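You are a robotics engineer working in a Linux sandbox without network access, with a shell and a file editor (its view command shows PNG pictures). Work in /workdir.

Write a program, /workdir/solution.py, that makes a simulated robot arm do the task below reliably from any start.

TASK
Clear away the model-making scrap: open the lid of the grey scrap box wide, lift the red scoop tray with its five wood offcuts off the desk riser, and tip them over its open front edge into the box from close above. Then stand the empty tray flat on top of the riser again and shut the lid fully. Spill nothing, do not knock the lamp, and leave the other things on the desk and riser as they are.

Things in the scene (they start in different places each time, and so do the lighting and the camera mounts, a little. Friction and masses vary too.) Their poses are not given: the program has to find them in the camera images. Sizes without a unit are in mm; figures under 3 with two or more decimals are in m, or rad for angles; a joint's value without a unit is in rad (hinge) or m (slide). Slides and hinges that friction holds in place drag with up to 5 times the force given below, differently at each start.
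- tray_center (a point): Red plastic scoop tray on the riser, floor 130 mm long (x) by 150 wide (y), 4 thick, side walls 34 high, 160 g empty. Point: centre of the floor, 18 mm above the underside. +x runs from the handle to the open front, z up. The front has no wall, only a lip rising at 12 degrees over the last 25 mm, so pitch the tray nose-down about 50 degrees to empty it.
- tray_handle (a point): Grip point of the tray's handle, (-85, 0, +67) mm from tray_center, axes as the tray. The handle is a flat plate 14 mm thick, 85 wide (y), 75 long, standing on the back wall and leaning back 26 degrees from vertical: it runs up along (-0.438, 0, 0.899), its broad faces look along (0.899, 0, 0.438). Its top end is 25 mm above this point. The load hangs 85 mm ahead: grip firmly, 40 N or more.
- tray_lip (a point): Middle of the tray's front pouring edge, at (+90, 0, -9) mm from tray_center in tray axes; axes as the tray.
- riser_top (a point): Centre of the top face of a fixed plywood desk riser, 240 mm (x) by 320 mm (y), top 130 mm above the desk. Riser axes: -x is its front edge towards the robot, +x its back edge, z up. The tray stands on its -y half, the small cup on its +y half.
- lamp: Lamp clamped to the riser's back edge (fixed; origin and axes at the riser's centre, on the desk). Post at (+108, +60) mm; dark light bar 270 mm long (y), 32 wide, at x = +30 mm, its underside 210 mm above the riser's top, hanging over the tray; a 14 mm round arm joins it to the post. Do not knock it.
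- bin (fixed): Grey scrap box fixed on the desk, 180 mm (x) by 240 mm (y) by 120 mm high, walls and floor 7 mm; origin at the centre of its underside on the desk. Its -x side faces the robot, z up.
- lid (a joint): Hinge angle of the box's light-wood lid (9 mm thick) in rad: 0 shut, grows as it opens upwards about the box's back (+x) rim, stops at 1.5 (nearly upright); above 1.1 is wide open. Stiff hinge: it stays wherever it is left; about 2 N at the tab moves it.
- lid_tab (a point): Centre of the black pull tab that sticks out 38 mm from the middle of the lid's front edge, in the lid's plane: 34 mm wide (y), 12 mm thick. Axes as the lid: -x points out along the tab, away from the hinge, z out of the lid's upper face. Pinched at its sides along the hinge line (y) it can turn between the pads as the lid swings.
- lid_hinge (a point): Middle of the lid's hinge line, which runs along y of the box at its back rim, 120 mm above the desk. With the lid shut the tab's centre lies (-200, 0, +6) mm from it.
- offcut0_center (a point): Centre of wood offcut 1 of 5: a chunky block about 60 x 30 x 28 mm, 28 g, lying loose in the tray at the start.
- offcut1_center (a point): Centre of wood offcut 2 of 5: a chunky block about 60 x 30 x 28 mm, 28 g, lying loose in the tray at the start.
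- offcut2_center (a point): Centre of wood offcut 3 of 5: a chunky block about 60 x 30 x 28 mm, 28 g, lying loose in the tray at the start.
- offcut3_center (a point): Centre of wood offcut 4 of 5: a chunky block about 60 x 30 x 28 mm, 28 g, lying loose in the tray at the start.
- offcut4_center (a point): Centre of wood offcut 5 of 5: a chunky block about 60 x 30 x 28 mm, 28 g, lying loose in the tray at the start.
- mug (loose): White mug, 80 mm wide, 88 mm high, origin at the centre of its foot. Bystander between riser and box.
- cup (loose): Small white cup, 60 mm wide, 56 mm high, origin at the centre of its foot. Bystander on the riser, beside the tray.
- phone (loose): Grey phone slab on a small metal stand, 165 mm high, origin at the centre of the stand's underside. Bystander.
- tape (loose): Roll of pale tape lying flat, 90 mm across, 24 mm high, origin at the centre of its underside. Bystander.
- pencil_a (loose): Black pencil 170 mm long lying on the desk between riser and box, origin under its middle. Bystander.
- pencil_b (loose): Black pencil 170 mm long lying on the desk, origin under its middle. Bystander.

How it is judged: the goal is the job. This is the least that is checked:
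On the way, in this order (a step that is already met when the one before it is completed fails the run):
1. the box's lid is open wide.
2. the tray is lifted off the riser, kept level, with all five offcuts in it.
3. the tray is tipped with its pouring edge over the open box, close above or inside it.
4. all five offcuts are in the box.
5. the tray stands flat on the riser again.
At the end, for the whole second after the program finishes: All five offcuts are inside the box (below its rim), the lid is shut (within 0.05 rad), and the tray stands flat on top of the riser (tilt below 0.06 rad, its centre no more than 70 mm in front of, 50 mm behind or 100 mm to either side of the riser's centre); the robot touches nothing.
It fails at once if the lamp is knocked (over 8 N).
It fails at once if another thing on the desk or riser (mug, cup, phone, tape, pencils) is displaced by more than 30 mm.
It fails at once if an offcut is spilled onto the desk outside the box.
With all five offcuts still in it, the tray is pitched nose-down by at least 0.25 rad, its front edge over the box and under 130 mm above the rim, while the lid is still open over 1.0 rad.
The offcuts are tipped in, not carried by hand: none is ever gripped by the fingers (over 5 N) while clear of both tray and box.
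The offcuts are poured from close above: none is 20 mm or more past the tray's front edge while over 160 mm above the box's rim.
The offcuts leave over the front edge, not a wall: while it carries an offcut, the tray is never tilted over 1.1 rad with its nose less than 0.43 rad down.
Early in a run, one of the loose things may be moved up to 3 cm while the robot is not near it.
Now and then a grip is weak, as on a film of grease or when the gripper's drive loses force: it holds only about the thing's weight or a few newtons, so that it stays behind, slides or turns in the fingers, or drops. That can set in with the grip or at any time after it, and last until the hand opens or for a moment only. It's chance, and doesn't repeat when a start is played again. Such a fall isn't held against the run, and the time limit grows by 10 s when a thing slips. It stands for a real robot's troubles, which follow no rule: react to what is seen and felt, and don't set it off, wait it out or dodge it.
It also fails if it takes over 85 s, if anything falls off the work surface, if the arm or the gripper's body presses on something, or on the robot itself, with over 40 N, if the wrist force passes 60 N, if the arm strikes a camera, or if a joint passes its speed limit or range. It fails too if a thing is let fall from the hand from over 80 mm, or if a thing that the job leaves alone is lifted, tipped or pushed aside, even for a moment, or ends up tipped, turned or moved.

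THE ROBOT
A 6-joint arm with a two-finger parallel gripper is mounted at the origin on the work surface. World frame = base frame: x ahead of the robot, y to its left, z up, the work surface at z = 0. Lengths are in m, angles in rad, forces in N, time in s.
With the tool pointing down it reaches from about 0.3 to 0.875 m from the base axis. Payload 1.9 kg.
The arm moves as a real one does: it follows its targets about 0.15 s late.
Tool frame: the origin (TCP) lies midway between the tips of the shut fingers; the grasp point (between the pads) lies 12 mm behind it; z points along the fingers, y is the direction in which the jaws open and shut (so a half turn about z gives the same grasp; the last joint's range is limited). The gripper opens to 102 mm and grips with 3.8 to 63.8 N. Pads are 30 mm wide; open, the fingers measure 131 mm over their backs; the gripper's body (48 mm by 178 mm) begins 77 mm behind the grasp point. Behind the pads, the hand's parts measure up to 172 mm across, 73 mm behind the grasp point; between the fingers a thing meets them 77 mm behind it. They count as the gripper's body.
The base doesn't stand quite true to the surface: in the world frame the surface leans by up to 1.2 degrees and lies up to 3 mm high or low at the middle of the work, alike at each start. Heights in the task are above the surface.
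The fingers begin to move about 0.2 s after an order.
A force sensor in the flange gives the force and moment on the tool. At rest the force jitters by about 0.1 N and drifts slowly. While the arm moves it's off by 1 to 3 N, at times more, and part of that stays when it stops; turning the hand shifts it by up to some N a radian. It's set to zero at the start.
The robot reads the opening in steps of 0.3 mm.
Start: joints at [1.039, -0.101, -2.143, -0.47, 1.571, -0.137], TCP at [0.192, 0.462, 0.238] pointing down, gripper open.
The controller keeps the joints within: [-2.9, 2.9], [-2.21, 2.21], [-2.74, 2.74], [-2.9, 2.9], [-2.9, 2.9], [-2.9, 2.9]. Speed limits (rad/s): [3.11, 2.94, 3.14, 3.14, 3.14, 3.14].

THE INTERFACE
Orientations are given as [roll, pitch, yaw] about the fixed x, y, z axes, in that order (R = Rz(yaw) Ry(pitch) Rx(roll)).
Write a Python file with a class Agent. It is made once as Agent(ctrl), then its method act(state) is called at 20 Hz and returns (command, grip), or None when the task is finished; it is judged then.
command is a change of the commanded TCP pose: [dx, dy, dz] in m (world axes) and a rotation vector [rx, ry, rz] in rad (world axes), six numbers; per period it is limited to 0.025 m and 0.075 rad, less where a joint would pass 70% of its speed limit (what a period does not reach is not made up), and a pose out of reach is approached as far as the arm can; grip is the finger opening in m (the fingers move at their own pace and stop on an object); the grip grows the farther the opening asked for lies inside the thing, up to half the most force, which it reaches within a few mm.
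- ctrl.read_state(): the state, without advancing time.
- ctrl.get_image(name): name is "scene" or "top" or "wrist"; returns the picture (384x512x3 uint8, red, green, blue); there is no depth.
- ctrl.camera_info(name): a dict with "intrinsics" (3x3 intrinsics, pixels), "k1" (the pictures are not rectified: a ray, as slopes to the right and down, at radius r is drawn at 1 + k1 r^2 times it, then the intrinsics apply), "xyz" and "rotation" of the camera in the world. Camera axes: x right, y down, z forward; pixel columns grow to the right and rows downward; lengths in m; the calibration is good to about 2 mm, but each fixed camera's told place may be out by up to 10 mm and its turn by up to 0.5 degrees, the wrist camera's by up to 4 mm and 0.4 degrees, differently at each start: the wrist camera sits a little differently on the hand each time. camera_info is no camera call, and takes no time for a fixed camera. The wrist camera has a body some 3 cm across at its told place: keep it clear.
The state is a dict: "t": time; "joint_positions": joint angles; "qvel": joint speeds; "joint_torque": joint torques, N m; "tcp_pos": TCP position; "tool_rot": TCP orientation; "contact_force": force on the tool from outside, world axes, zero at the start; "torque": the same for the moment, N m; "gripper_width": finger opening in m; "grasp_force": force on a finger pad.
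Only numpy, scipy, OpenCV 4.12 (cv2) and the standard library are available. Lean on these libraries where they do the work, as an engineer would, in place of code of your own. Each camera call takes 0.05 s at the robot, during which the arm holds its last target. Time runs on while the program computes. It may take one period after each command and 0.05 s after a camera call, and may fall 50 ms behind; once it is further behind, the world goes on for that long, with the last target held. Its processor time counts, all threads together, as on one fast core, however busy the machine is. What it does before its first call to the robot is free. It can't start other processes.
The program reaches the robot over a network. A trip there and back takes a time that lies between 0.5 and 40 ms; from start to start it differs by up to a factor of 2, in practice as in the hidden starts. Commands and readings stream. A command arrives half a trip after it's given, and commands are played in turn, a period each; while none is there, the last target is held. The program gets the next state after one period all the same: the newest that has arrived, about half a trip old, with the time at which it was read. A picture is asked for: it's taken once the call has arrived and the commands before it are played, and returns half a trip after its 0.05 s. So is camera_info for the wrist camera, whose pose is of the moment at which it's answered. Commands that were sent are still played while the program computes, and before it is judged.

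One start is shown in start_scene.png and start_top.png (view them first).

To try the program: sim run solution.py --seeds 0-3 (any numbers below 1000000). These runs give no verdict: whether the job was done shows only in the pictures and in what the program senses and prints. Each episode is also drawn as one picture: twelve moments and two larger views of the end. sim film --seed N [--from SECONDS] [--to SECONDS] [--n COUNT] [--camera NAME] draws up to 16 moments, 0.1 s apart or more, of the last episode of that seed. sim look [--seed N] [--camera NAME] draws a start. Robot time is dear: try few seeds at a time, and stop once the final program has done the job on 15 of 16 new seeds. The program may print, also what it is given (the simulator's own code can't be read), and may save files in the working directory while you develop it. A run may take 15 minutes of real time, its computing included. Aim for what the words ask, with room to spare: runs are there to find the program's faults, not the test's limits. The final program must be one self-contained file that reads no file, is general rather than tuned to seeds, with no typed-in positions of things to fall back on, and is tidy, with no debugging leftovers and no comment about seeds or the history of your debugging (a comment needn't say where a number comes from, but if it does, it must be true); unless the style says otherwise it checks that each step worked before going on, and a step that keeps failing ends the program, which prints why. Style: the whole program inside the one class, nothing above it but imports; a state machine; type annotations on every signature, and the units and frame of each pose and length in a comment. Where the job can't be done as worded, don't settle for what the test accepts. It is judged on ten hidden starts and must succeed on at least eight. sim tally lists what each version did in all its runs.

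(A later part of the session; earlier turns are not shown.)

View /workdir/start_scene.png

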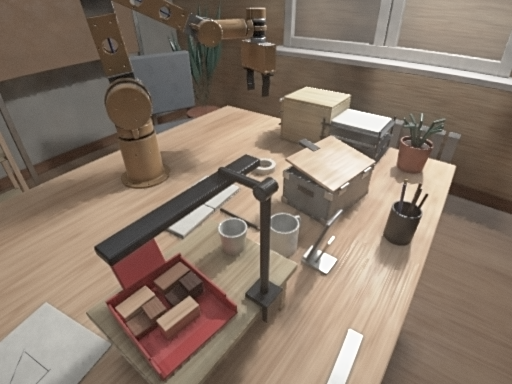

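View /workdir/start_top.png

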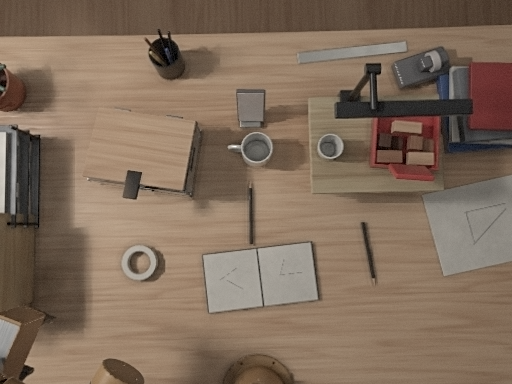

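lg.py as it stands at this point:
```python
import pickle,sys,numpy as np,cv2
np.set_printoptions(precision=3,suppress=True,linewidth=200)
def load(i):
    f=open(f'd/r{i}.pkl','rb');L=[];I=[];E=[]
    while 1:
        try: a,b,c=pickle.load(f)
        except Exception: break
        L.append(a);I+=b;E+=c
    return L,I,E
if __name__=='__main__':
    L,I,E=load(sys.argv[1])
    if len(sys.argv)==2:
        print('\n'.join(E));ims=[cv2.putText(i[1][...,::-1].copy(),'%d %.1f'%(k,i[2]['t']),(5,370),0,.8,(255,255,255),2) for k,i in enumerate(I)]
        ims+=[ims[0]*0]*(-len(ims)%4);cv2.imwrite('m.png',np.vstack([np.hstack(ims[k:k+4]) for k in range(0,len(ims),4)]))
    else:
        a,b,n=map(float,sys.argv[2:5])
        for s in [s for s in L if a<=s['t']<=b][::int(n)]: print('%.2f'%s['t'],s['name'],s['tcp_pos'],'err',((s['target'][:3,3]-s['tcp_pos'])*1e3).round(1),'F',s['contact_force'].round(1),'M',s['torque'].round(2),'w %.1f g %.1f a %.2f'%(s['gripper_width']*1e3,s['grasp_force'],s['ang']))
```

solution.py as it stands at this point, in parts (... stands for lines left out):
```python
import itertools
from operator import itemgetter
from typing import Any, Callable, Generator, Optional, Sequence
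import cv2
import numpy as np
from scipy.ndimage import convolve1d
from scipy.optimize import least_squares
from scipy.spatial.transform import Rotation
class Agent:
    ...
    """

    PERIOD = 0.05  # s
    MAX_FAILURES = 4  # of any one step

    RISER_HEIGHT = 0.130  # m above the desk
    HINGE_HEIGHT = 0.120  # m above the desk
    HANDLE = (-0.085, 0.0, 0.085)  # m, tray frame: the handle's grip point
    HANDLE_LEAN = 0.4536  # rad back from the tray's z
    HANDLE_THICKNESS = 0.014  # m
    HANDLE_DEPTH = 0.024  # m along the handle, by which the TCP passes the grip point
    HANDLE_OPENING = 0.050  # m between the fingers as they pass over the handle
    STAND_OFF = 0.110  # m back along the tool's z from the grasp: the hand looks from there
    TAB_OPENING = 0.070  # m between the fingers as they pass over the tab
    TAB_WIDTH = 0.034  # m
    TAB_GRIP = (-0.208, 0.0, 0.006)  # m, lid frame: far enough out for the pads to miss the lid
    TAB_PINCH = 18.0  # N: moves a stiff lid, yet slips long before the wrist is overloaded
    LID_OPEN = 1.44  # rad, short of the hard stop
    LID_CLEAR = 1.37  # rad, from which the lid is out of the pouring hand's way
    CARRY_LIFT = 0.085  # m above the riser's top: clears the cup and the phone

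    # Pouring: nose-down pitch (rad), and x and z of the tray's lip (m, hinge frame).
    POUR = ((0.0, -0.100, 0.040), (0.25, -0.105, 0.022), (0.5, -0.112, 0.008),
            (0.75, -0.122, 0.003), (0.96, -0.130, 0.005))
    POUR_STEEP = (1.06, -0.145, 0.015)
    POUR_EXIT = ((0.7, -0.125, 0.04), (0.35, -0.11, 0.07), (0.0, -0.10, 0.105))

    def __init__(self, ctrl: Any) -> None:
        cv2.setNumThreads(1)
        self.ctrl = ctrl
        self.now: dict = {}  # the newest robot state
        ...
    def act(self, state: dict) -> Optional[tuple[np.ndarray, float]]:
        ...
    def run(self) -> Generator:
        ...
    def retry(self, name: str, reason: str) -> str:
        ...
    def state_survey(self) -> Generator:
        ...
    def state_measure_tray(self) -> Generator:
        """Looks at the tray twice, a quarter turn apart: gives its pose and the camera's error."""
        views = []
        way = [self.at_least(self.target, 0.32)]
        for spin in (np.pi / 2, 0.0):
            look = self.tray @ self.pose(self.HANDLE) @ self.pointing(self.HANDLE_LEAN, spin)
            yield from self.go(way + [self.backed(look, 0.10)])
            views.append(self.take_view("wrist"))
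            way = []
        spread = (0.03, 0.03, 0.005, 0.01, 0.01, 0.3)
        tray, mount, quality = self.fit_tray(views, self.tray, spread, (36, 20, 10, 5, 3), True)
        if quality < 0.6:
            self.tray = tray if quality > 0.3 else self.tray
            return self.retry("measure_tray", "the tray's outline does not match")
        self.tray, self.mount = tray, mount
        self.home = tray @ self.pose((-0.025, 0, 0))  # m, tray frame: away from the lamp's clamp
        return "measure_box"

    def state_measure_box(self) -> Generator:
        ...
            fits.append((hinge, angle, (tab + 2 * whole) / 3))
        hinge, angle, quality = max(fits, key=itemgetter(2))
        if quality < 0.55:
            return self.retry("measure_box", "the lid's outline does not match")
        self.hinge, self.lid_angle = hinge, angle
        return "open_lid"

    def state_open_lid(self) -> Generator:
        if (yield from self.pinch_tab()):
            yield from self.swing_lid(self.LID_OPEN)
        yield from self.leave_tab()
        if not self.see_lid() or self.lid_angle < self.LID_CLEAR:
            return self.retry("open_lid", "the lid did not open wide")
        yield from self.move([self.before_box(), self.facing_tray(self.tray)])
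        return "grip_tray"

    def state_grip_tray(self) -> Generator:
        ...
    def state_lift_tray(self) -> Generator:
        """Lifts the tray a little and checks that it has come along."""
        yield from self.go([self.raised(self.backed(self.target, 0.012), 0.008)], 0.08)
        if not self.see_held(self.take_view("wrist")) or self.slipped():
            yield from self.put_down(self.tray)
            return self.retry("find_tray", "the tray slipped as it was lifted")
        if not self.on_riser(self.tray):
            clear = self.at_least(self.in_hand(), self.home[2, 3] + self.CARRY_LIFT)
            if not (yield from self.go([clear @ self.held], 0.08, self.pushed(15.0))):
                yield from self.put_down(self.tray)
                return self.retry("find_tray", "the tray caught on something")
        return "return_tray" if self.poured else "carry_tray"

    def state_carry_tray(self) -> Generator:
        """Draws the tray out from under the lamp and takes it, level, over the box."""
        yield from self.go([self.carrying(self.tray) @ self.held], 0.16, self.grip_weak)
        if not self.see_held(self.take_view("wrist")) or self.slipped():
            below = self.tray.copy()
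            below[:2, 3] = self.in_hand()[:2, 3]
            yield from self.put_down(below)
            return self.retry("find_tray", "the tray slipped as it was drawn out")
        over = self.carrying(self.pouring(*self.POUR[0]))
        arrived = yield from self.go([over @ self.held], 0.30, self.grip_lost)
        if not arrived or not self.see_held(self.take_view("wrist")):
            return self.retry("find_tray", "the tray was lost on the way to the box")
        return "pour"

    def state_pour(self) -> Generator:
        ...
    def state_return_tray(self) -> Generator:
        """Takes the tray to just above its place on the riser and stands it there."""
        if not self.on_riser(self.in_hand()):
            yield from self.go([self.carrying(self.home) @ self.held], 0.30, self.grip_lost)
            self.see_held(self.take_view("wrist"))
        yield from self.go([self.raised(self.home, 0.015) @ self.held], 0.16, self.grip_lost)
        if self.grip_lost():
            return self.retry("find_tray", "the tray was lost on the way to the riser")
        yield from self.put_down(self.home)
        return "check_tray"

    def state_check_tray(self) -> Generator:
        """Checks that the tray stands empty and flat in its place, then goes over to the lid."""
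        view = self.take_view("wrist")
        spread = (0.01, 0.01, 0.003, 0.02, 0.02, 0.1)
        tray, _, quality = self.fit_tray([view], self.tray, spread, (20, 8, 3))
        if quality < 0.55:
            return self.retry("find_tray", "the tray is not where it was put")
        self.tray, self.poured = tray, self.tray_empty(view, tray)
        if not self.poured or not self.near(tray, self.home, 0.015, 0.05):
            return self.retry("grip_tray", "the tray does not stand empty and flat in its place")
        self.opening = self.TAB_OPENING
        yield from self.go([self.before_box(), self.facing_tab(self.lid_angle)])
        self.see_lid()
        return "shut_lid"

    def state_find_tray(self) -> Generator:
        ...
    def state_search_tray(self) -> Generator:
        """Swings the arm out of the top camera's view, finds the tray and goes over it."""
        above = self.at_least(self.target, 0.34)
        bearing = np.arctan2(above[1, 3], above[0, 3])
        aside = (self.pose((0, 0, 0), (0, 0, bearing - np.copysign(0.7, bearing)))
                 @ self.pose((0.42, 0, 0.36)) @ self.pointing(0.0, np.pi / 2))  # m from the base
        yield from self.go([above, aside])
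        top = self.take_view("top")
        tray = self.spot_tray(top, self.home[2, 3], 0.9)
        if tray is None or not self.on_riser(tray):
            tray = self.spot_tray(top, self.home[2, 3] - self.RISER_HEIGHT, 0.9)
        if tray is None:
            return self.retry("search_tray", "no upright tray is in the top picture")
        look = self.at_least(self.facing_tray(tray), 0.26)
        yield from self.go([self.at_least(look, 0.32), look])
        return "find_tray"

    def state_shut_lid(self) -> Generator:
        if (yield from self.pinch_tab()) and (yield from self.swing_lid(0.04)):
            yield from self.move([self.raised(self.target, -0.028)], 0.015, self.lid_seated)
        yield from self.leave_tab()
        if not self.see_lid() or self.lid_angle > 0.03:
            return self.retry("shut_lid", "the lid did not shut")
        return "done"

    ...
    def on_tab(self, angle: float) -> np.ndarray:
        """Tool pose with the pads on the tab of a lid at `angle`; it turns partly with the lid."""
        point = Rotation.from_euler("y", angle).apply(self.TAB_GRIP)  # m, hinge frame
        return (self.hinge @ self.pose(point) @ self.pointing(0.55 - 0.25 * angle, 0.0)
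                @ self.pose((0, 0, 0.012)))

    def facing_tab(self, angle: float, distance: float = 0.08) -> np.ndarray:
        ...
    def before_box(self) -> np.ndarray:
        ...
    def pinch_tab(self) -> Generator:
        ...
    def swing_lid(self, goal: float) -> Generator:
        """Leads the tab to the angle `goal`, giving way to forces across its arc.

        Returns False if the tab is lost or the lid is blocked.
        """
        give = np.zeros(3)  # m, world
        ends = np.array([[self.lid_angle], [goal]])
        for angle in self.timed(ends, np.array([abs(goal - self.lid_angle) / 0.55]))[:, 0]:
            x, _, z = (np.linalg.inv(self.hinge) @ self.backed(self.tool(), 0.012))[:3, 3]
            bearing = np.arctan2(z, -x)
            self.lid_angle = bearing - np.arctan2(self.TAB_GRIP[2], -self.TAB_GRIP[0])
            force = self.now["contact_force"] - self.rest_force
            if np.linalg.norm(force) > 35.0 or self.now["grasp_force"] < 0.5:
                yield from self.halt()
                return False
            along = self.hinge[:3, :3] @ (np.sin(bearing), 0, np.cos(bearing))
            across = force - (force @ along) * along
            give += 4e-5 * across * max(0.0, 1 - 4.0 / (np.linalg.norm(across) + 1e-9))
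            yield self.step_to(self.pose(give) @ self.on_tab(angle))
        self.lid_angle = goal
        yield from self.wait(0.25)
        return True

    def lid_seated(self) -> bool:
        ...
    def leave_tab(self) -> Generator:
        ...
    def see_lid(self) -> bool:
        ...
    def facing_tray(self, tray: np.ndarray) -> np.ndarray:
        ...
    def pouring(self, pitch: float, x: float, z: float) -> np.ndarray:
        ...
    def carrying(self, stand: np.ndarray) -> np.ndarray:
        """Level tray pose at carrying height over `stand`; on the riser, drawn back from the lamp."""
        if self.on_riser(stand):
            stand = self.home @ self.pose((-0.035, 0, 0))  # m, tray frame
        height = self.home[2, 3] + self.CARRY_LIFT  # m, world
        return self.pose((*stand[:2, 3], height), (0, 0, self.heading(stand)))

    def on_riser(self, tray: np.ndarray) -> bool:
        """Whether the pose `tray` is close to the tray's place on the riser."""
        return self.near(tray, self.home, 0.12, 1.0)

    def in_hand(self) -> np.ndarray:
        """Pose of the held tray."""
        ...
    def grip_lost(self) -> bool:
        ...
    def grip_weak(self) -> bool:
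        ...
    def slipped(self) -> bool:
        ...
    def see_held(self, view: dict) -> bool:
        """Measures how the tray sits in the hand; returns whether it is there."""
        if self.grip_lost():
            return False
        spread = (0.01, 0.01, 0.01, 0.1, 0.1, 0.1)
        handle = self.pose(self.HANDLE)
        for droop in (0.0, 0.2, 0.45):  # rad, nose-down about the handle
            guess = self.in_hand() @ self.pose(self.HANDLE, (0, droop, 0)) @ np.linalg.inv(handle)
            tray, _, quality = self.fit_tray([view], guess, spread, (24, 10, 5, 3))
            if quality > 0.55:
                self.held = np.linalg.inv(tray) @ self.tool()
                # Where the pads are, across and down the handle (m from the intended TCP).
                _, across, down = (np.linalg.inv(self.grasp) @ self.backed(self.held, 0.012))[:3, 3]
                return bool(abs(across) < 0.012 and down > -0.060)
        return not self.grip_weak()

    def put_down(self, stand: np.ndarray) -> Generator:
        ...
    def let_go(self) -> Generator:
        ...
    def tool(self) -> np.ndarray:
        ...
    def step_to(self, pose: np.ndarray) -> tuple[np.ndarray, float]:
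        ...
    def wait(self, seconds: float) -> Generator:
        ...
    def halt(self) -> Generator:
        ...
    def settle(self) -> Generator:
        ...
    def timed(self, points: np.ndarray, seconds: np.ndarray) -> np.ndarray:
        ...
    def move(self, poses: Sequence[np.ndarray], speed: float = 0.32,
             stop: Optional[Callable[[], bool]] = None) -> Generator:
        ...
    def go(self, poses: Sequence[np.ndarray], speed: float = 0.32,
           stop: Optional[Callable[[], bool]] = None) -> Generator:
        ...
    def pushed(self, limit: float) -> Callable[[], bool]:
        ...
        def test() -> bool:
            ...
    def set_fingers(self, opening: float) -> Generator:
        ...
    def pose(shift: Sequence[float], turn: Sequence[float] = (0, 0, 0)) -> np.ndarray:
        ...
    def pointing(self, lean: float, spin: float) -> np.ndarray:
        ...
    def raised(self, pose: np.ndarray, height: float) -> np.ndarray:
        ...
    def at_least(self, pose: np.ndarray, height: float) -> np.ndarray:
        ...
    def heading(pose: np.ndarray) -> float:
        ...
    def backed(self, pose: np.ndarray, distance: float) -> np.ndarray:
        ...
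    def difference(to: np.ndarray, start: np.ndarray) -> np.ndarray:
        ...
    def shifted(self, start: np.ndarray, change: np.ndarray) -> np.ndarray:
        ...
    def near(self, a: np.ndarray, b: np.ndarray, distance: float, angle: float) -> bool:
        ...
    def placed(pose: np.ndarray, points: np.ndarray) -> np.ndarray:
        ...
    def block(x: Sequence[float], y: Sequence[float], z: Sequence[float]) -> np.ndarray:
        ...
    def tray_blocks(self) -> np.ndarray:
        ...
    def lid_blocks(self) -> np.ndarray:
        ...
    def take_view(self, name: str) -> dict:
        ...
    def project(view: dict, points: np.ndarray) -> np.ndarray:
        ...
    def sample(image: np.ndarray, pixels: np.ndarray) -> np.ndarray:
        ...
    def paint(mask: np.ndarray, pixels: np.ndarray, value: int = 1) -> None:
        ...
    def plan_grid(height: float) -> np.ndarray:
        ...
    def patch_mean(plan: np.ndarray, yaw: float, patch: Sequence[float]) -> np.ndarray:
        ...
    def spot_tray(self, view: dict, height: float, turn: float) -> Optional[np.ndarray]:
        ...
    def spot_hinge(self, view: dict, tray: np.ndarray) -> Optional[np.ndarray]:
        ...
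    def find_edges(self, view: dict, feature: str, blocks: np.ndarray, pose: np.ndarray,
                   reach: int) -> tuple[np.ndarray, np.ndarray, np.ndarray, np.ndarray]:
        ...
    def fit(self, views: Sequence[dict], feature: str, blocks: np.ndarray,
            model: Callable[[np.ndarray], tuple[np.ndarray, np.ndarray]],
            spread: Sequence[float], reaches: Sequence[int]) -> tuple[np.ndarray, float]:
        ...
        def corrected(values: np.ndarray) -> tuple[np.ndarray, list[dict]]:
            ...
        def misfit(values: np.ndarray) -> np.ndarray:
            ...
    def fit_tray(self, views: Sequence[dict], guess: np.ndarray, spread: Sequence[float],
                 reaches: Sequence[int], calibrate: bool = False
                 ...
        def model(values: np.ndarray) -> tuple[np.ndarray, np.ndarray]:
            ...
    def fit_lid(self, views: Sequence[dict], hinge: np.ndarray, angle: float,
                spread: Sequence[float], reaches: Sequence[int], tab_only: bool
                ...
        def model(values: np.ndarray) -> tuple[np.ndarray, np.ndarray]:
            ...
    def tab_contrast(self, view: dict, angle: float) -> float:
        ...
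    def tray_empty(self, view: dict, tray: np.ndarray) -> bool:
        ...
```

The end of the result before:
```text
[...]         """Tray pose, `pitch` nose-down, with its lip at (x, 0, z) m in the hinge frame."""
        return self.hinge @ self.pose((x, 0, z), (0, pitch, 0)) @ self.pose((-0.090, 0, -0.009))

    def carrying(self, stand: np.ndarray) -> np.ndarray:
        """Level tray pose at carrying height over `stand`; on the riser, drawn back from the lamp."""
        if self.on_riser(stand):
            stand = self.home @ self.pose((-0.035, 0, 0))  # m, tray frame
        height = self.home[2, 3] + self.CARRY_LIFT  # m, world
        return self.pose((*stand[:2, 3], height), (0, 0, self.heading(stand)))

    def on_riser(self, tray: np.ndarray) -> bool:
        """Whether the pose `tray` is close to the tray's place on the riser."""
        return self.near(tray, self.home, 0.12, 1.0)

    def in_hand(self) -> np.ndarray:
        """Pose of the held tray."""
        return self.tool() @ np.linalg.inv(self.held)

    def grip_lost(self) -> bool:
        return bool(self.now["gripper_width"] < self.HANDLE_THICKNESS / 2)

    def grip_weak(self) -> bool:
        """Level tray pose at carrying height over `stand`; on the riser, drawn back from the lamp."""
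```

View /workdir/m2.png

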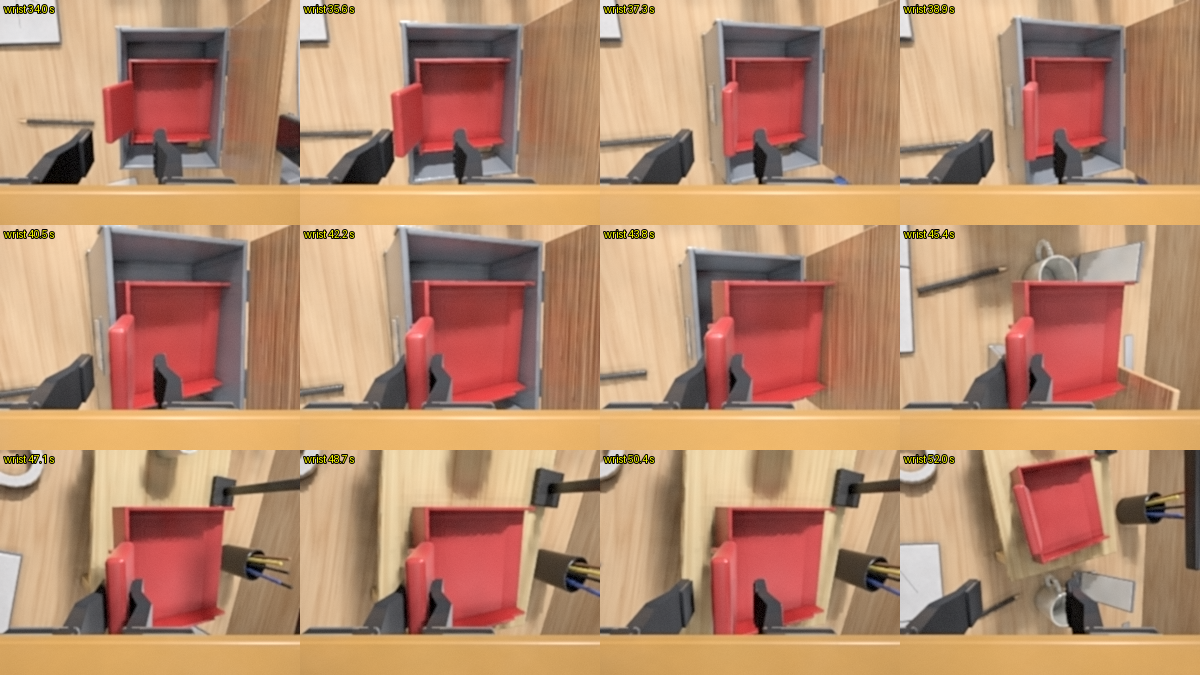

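```bash
cd /workdir; cat > clr.py <<'E'
import numpy as np,itertools
from solution import Agent
A=Agent(None);inv=np.linalg.inv
def g(x,y,z): return np.array(list(itertools.product(np.linspace(*x,5),np.linspace(*y,9),np.linspace(*z,9))))
hand=np.vstack([g((-.024,.024),(-.089,.089),(-.18,-.085)),g((-.015,.015),(-.05,.05),(-.085,0)),g((.055,.087),(.005,.035),(-.186,-.155))])
tray=np.vstack([g((-.065,.09),(-.075,.075),(0,.045))])
def d(P,lo,hi): return np.linalg.norm(np.maximum(np.maximum(np.array(lo)-P,P-hi),0),axis=1).min()
W={}
def seg(n,poses,held,ris,key):
    for a,b in zip(poses,poses[1:]):
        for u in np.linspace(0,1,15):
            T=A.shifted(a,A.difference(b,a)*u);P=A.placed(T,hand)
            if held: P=np.vstack([P,A.placed(T@inv(A.grasp),tray)])
            Q=A.placed(inv(ris),P);L=A.placed(inv(A.hinge@A.pose((0,0,0),(0,1.40,0))),P);H=A.placed(inv(A.hinge),P)
            for k,v in (('bar',d(Q,(.014,-.16,.34),(.046,.135,.36))),('post',d(Q,(.1,.052,0),(.116,.068,.37))),('lid',min(d(L,(-.219,-.017,0),(0,.017,.012)),d(L,(-.181,-.12,0),(0,.12,.012)))),('rim',d(H,(-.18,-.12,-.12),(-.173,.12,0)))):
                if v<W.get((n,k),(9,))[0]: W[n,k]=(round(v*1e3),key)
for key in itertools.product((1,-1),(.57,.64),(.57,.64),(-.2,.2),(-.12,.12),(-.22,.22)):
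    s,rx,bx,ry,ty,by=key;ris=A.pose((rx,s*.27,0),(0,0,ry));A.tray=ris@A.pose((.015,-.05,.13),(0,0,ty));A.home=A.tray@A.pose((-.025,0,0));A.hinge=A.pose((bx,-s*.26,.12),(0,0,by))@A.pose((.09,0,0));G=A.grasp
    seg('grip',[A.facing_tray(A.tray),A.tray@G],0,ris,key)
    seg('carry',[A.raised(A.backed(A.tray@G,.012),.008),A.carrying(A.tray)@G],0,ris,key)
    seg('across',[A.carrying(A.tray)@G,A.carrying(A.pouring(*A.POUR[0]))@G],1,ris,key)
    seg('travel',[A.before_box(),A.facing_tray(A.tray)],0,ris,key)
    if key[:3]==(1,.57,.57) and ty>0: seg('pour',[A.pouring(*p)@G for p in A.POUR+(A.POUR_STEEP,)+A.POUR_EXIT],1,ris,key)
for k,v in W.items():
    if v[0]<70: print(k,v)
E
python3 clr.py
```

```text
('grip', 'bar') (39, (-1, 0.64, 0.64, 0.2, 0.12, 0.22))
('across', 'lid') (0, (1, 0.64, 0.57, -0.2, -0.12, 0.22))
```

```bash
cd /workdir; sed -i 's/if v<W.get((n,k),(9,))\[0\]/if v*1e3<W.get((n,k),(9e9,))[0]/' clr.py; python3 clr.py; python3 - <<'E'
from lg import *
import glob,re
o={}
for f in glob.glob('d/r[12]*.pkl'):
    L,I,E=load(f[3:-4]);t=[e for e in E if 'tray im 2 ' in e];h=[e for e in E if 'lid im 4' in e]
    if t and h:
        a,b=[np.array(re.search(r'\[(.*?)\]',e)[1].split(),float)[[0,1,5]] for e in (t[0],h[1])];o[round(b[0],3)]=np.r_[a,b,b[0]-a[0]]
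print(np.array(sorted(o.values(),key=lambda r:r[-1])))
E
```

```text
('grip', 'bar') (38, (1, 0.57, 0.57, -0.2, -0.12, -0.22))
('carry', 'bar') (35, (1, 0.57, 0.57, -0.2, -0.12, -0.22))
('across', 'bar') (55, (-1, 0.57, 0.64, 0.2, 0.12, 0.22))
('across', 'post') (10, (-1, 0.57, 0.64, 0.2, 0.12, 0.22))
('across', 'lid') (0, (1, 0.64, 0.57, -0.2, -0.12, 0.22))
('travel', 'bar') (27, (-1, 0.57, 0.64, 0.2, 0.12, -0.22))
('pour', 'lid') (10, (1, 0.57, 0.57, 0.2, 0.12, 0.22))
('pour', 'rim') (23, (1, 0.57, 0.57, 0.2, 0.12, 0.22))
[[ 0.616 -0.333  0.021  0.662  0.265 -0.19   0.045]
 [ 0.624 -0.36   0.036  0.685  0.277 -0.099  0.061]
 [ 0.627  0.23  -0.139  0.698 -0.298 -0.126  0.072]
 [ 0.592  0.217  0.243  0.668 -0.263 -0.066  0.077]
 [ 0.596 -0.362 -0.196  0.675  0.294 -0.156  0.079]
 [ 0.606  0.261  0.123  0.688 -0.264  0.12   0.083]
 [ 0.598  0.241  0.117  0.681 -0.286  0.175  0.084]
 [ 0.629  0.209 -0.135  0.716 -0.255  0.187  0.087]
 [ 0.621 -0.311 -0.037  0.712  0.283  0.164  0.092]
 [ 0.591 -0.337  0.096  0.695  0.305 -0.034  0.105]
 [ 0.588  0.211 -0.142  0.696 -0.283 -0.185  0.109]
 [ 0.587  0.211 -0.141  0.697 -0.283 -0.184  0.109]
 [ 0.578  0.241  0.138  0.699 -0.284  0.171  0.121]
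 [ 0.596  0.207 -0.16   0.718 -0.277 -0.07   0.122]
 [ 0.577  0.237  0.061  0.708 -0.287  0.114  0.132]
 [ 0.583 -0.333 -0.097  0.719  0.247 -0.195  0.136]
 [ 0.576  0.219 -0.25   0.713 -0.25   0.19   0.137]]
```

```bash
cd /workdir; python3 - <<'E'
s=open('solution.py').read()
def rep(a,b):
    global s
    assert a in s,a
    s=s.replace(a,b)
rep("""        over = self.carrying(self.pouring(*self.POUR[0]))
        arrived = yield from self.go([over @ self.held], 0.30, self.grip_lost)
""","""        path = [self.beside_box() @ self.held, self.over_box() @ self.held]
        arrived = yield from self.go(path, 0.30, self.grip_lost)
""")
rep("""            yield from self.go([self.carrying(self.home) @ self.held], 0.30, self.grip_lost)
""","""            path = [self.beside_box() @ self.held, self.carrying(self.home) @ self.held]
            yield from self.go(path, 0.30, self.grip_lost)
""")
rep("    def on_riser",'''    def over_box(self) -> np.ndarray:
        """Level tray pose at carrying height from which the pour begins."""
        return self.carrying(self.pouring(*self.POUR[0]))

    def beside_box(self) -> np.ndarray:
        """Tray pose on the way between riser and box, held back so that the lip passes the lid."""
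        over = self.over_box()
        gap = self.difference(self.carrying(self.home), over)
        beside = self.shifted(over, gap * 0.2 / np.linalg.norm(gap[:3]))  # 0.2 m along the way
        excess = max(0.0, (np.linalg.inv(over) @ beside)[0, 3] - 0.025)  # m, along the box's x
        return beside @ self.pose((-excess, 0, 0))

    def on_riser''')
rep("(-0.035, 0, 0)","(-0.045, 0, 0)")
rep("over `stand`; on the riser, drawn back from the lamp.","over `stand`, drawn back if the lamp is there.")
rep("(1.06, -0.145, 0.015)","(1.04, -0.147, 0.015)")
rep("    HANDLE = (","    PAD_DEPTH = 0.012  # m, by which the grasp point lies behind the TCP\n    HANDLE = (")
rep("@ self.pose((0, 0, 0.012)))","@ self.pose((0, 0, self.PAD_DEPTH)))")
rep("""            x, _, z = (np.linalg.inv(self.hinge) @ self.backed(self.tool(), 0.012))[:3, 3]
""","""            pads = self.backed(self.tool(), self.PAD_DEPTH)
            x, _, z = (np.linalg.inv(self.hinge) @ pads)[:3, 3]  # m, hinge frame
""")
rep("""                # Where the pads are, across and down the handle (m from the intended TCP).
                _, across, down = (np.linalg.inv(self.grasp) @ self.backed(self.held, 0.012))[:3, 3]
""","""                pads = np.linalg.inv(self.grasp) @ self.backed(self.held, self.PAD_DEPTH)
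                _, across, down = pads[:3, 3]  # m, in the tool frame of the intended grasp
""")
rep("way = [self.at_least(self.target, 0.32)]","way = [self.at_least(self.target, 0.32)]  # m, world z: above the handle and the cup")
rep("way + [self.backed(look, 0.10)])","way + [self.backed(look, 0.10)])  # m, along the tool's z")
rep("above = self.at_least(self.target, 0.34)","above = self.at_least(self.target, 0.34)  # m, world z")
rep("self.facing_tray(tray), 0.26)","self.facing_tray(tray), 0.26)  # m, world z")
rep("""        yield from self.go([self.raised(self.backed(self.target, 0.012), 0.008)], 0.08)
""","""        lifted = self.raised(self.backed(self.target, 0.012), 0.008)  # m: tool's z, world's z
        yield from self.go([lifted], 0.08)
""")
rep("""            yield from self.move([self.raised(self.target, -0.028)], 0.015, self.lid_seated)
""","""            beyond = self.raised(self.target, -0.028)  # m, world z: the rim stops it before that
            yield from self.move([beyond], 0.015, self.lid_seated)
""")
rep("    def state_open_lid(self) -> Generator:\n",'    def state_open_lid(self) -> Generator:\n        """Swings the lid up by its tab, checks that it is wide open and goes over to the tray."""\n')
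rep("    def state_shut_lid(self) -> Generator:\n",'    def state_shut_lid(self) -> Generator:\n        """Swings the lid down, presses it slowly onto the rim and checks that it is shut."""\n')
rep("""        self.see_lid()
        return "shut_lid\"""","""        self.see_lid()  # if it is not seen now, the angle seen after opening it stands
        return "shut_lid\"""")
open('solution.py','w').write(s)
E
sed -i 's/\[A.carrying(A.tray)@G,A.carrying(A.pouring(\*A.POUR\[0\]))@G\]/[A.carrying(A.tray)@G,A.beside_box()@G,A.over_box()@G]/' clr.py; python3 clr.py; sed 's/+(A.POUR_STEEP,)//' clr.py > clr2.py; python3 clr2.py | grep pour; awk 'length>100' solution.py; python3 - <<'E'
from lg import *
import glob
o=[]
for f in glob.glob('d/r[12]*.pkl'):
    L=load(f[3:-4])[0];Q=np.array([s['joint_positions'] for s in L]);k=Q[:,2].argmin();o.append((round(Q[k,2],3),L[k]['name'],round(Q[:,3].min(),2),f))
print(sorted(o)[:8])
E
```

```text
('grip', 'bar') (38, (1, 0.57, 0.57, -0.2, -0.12, -0.22))
('carry', 'bar') (35, (1, 0.57, 0.57, -0.2, -0.12, -0.22))
('across', 'bar') (58, (-1, 0.57, 0.64, 0.2, 0.12, 0.22))
('across', 'post') (16, (-1, 0.57, 0.64, 0.2, 0.12, 0.22))
('across', 'lid') (29, (1, 0.64, 0.57, 0.2, 0.12, 0.22))
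('travel', 'bar') (27, (-1, 0.57, 0.64, 0.2, 0.12, -0.22))
('pour', 'lid') (14, (1, 0.57, 0.57, 0.2, 0.12, 0.22))
('pour', 'rim') (21, (1, 0.57, 0.57, -0.2, 0.12, -0.22))
('pour', 'lid') (14, (1, 0.57, 0.57, 0.2, 0.12, 0.22))
('pour', 'rim') (28, (1, 0.57, 0.57, 0.2, 0.12, 0.22))
[(np.float64(-2.706), 'measure_box', np.float64(-1.98), 'd/r21691074.pkl'), (np.float64(-2.69), 'measure_box', np.float64(-1.79), 'd/r21767202.pkl'), (np.float64(-2.683), 'measure_box', np.float64(-2.11), 'd/r21691073.pkl'), (np.float64(-2.68), 'carry_tray', np.float64(-1.98), 'd/r21611470.pkl'), (np.float64(-2.675), 'measure_box', np.float64(-1.75), 'd/r19291_3024.pkl'), (np.float64(-2.675), 'measure_box', np.float64(-1.74), 'd/r18455_3024.pkl'), (np.float64(-2.674), 'return_tray', np.float64(-1.58), 'd/r21755148.pkl'), (np.float64(-2.672), 'carry_tray', np.float64(-1.55), 'd/r21599775.pkl')]
```

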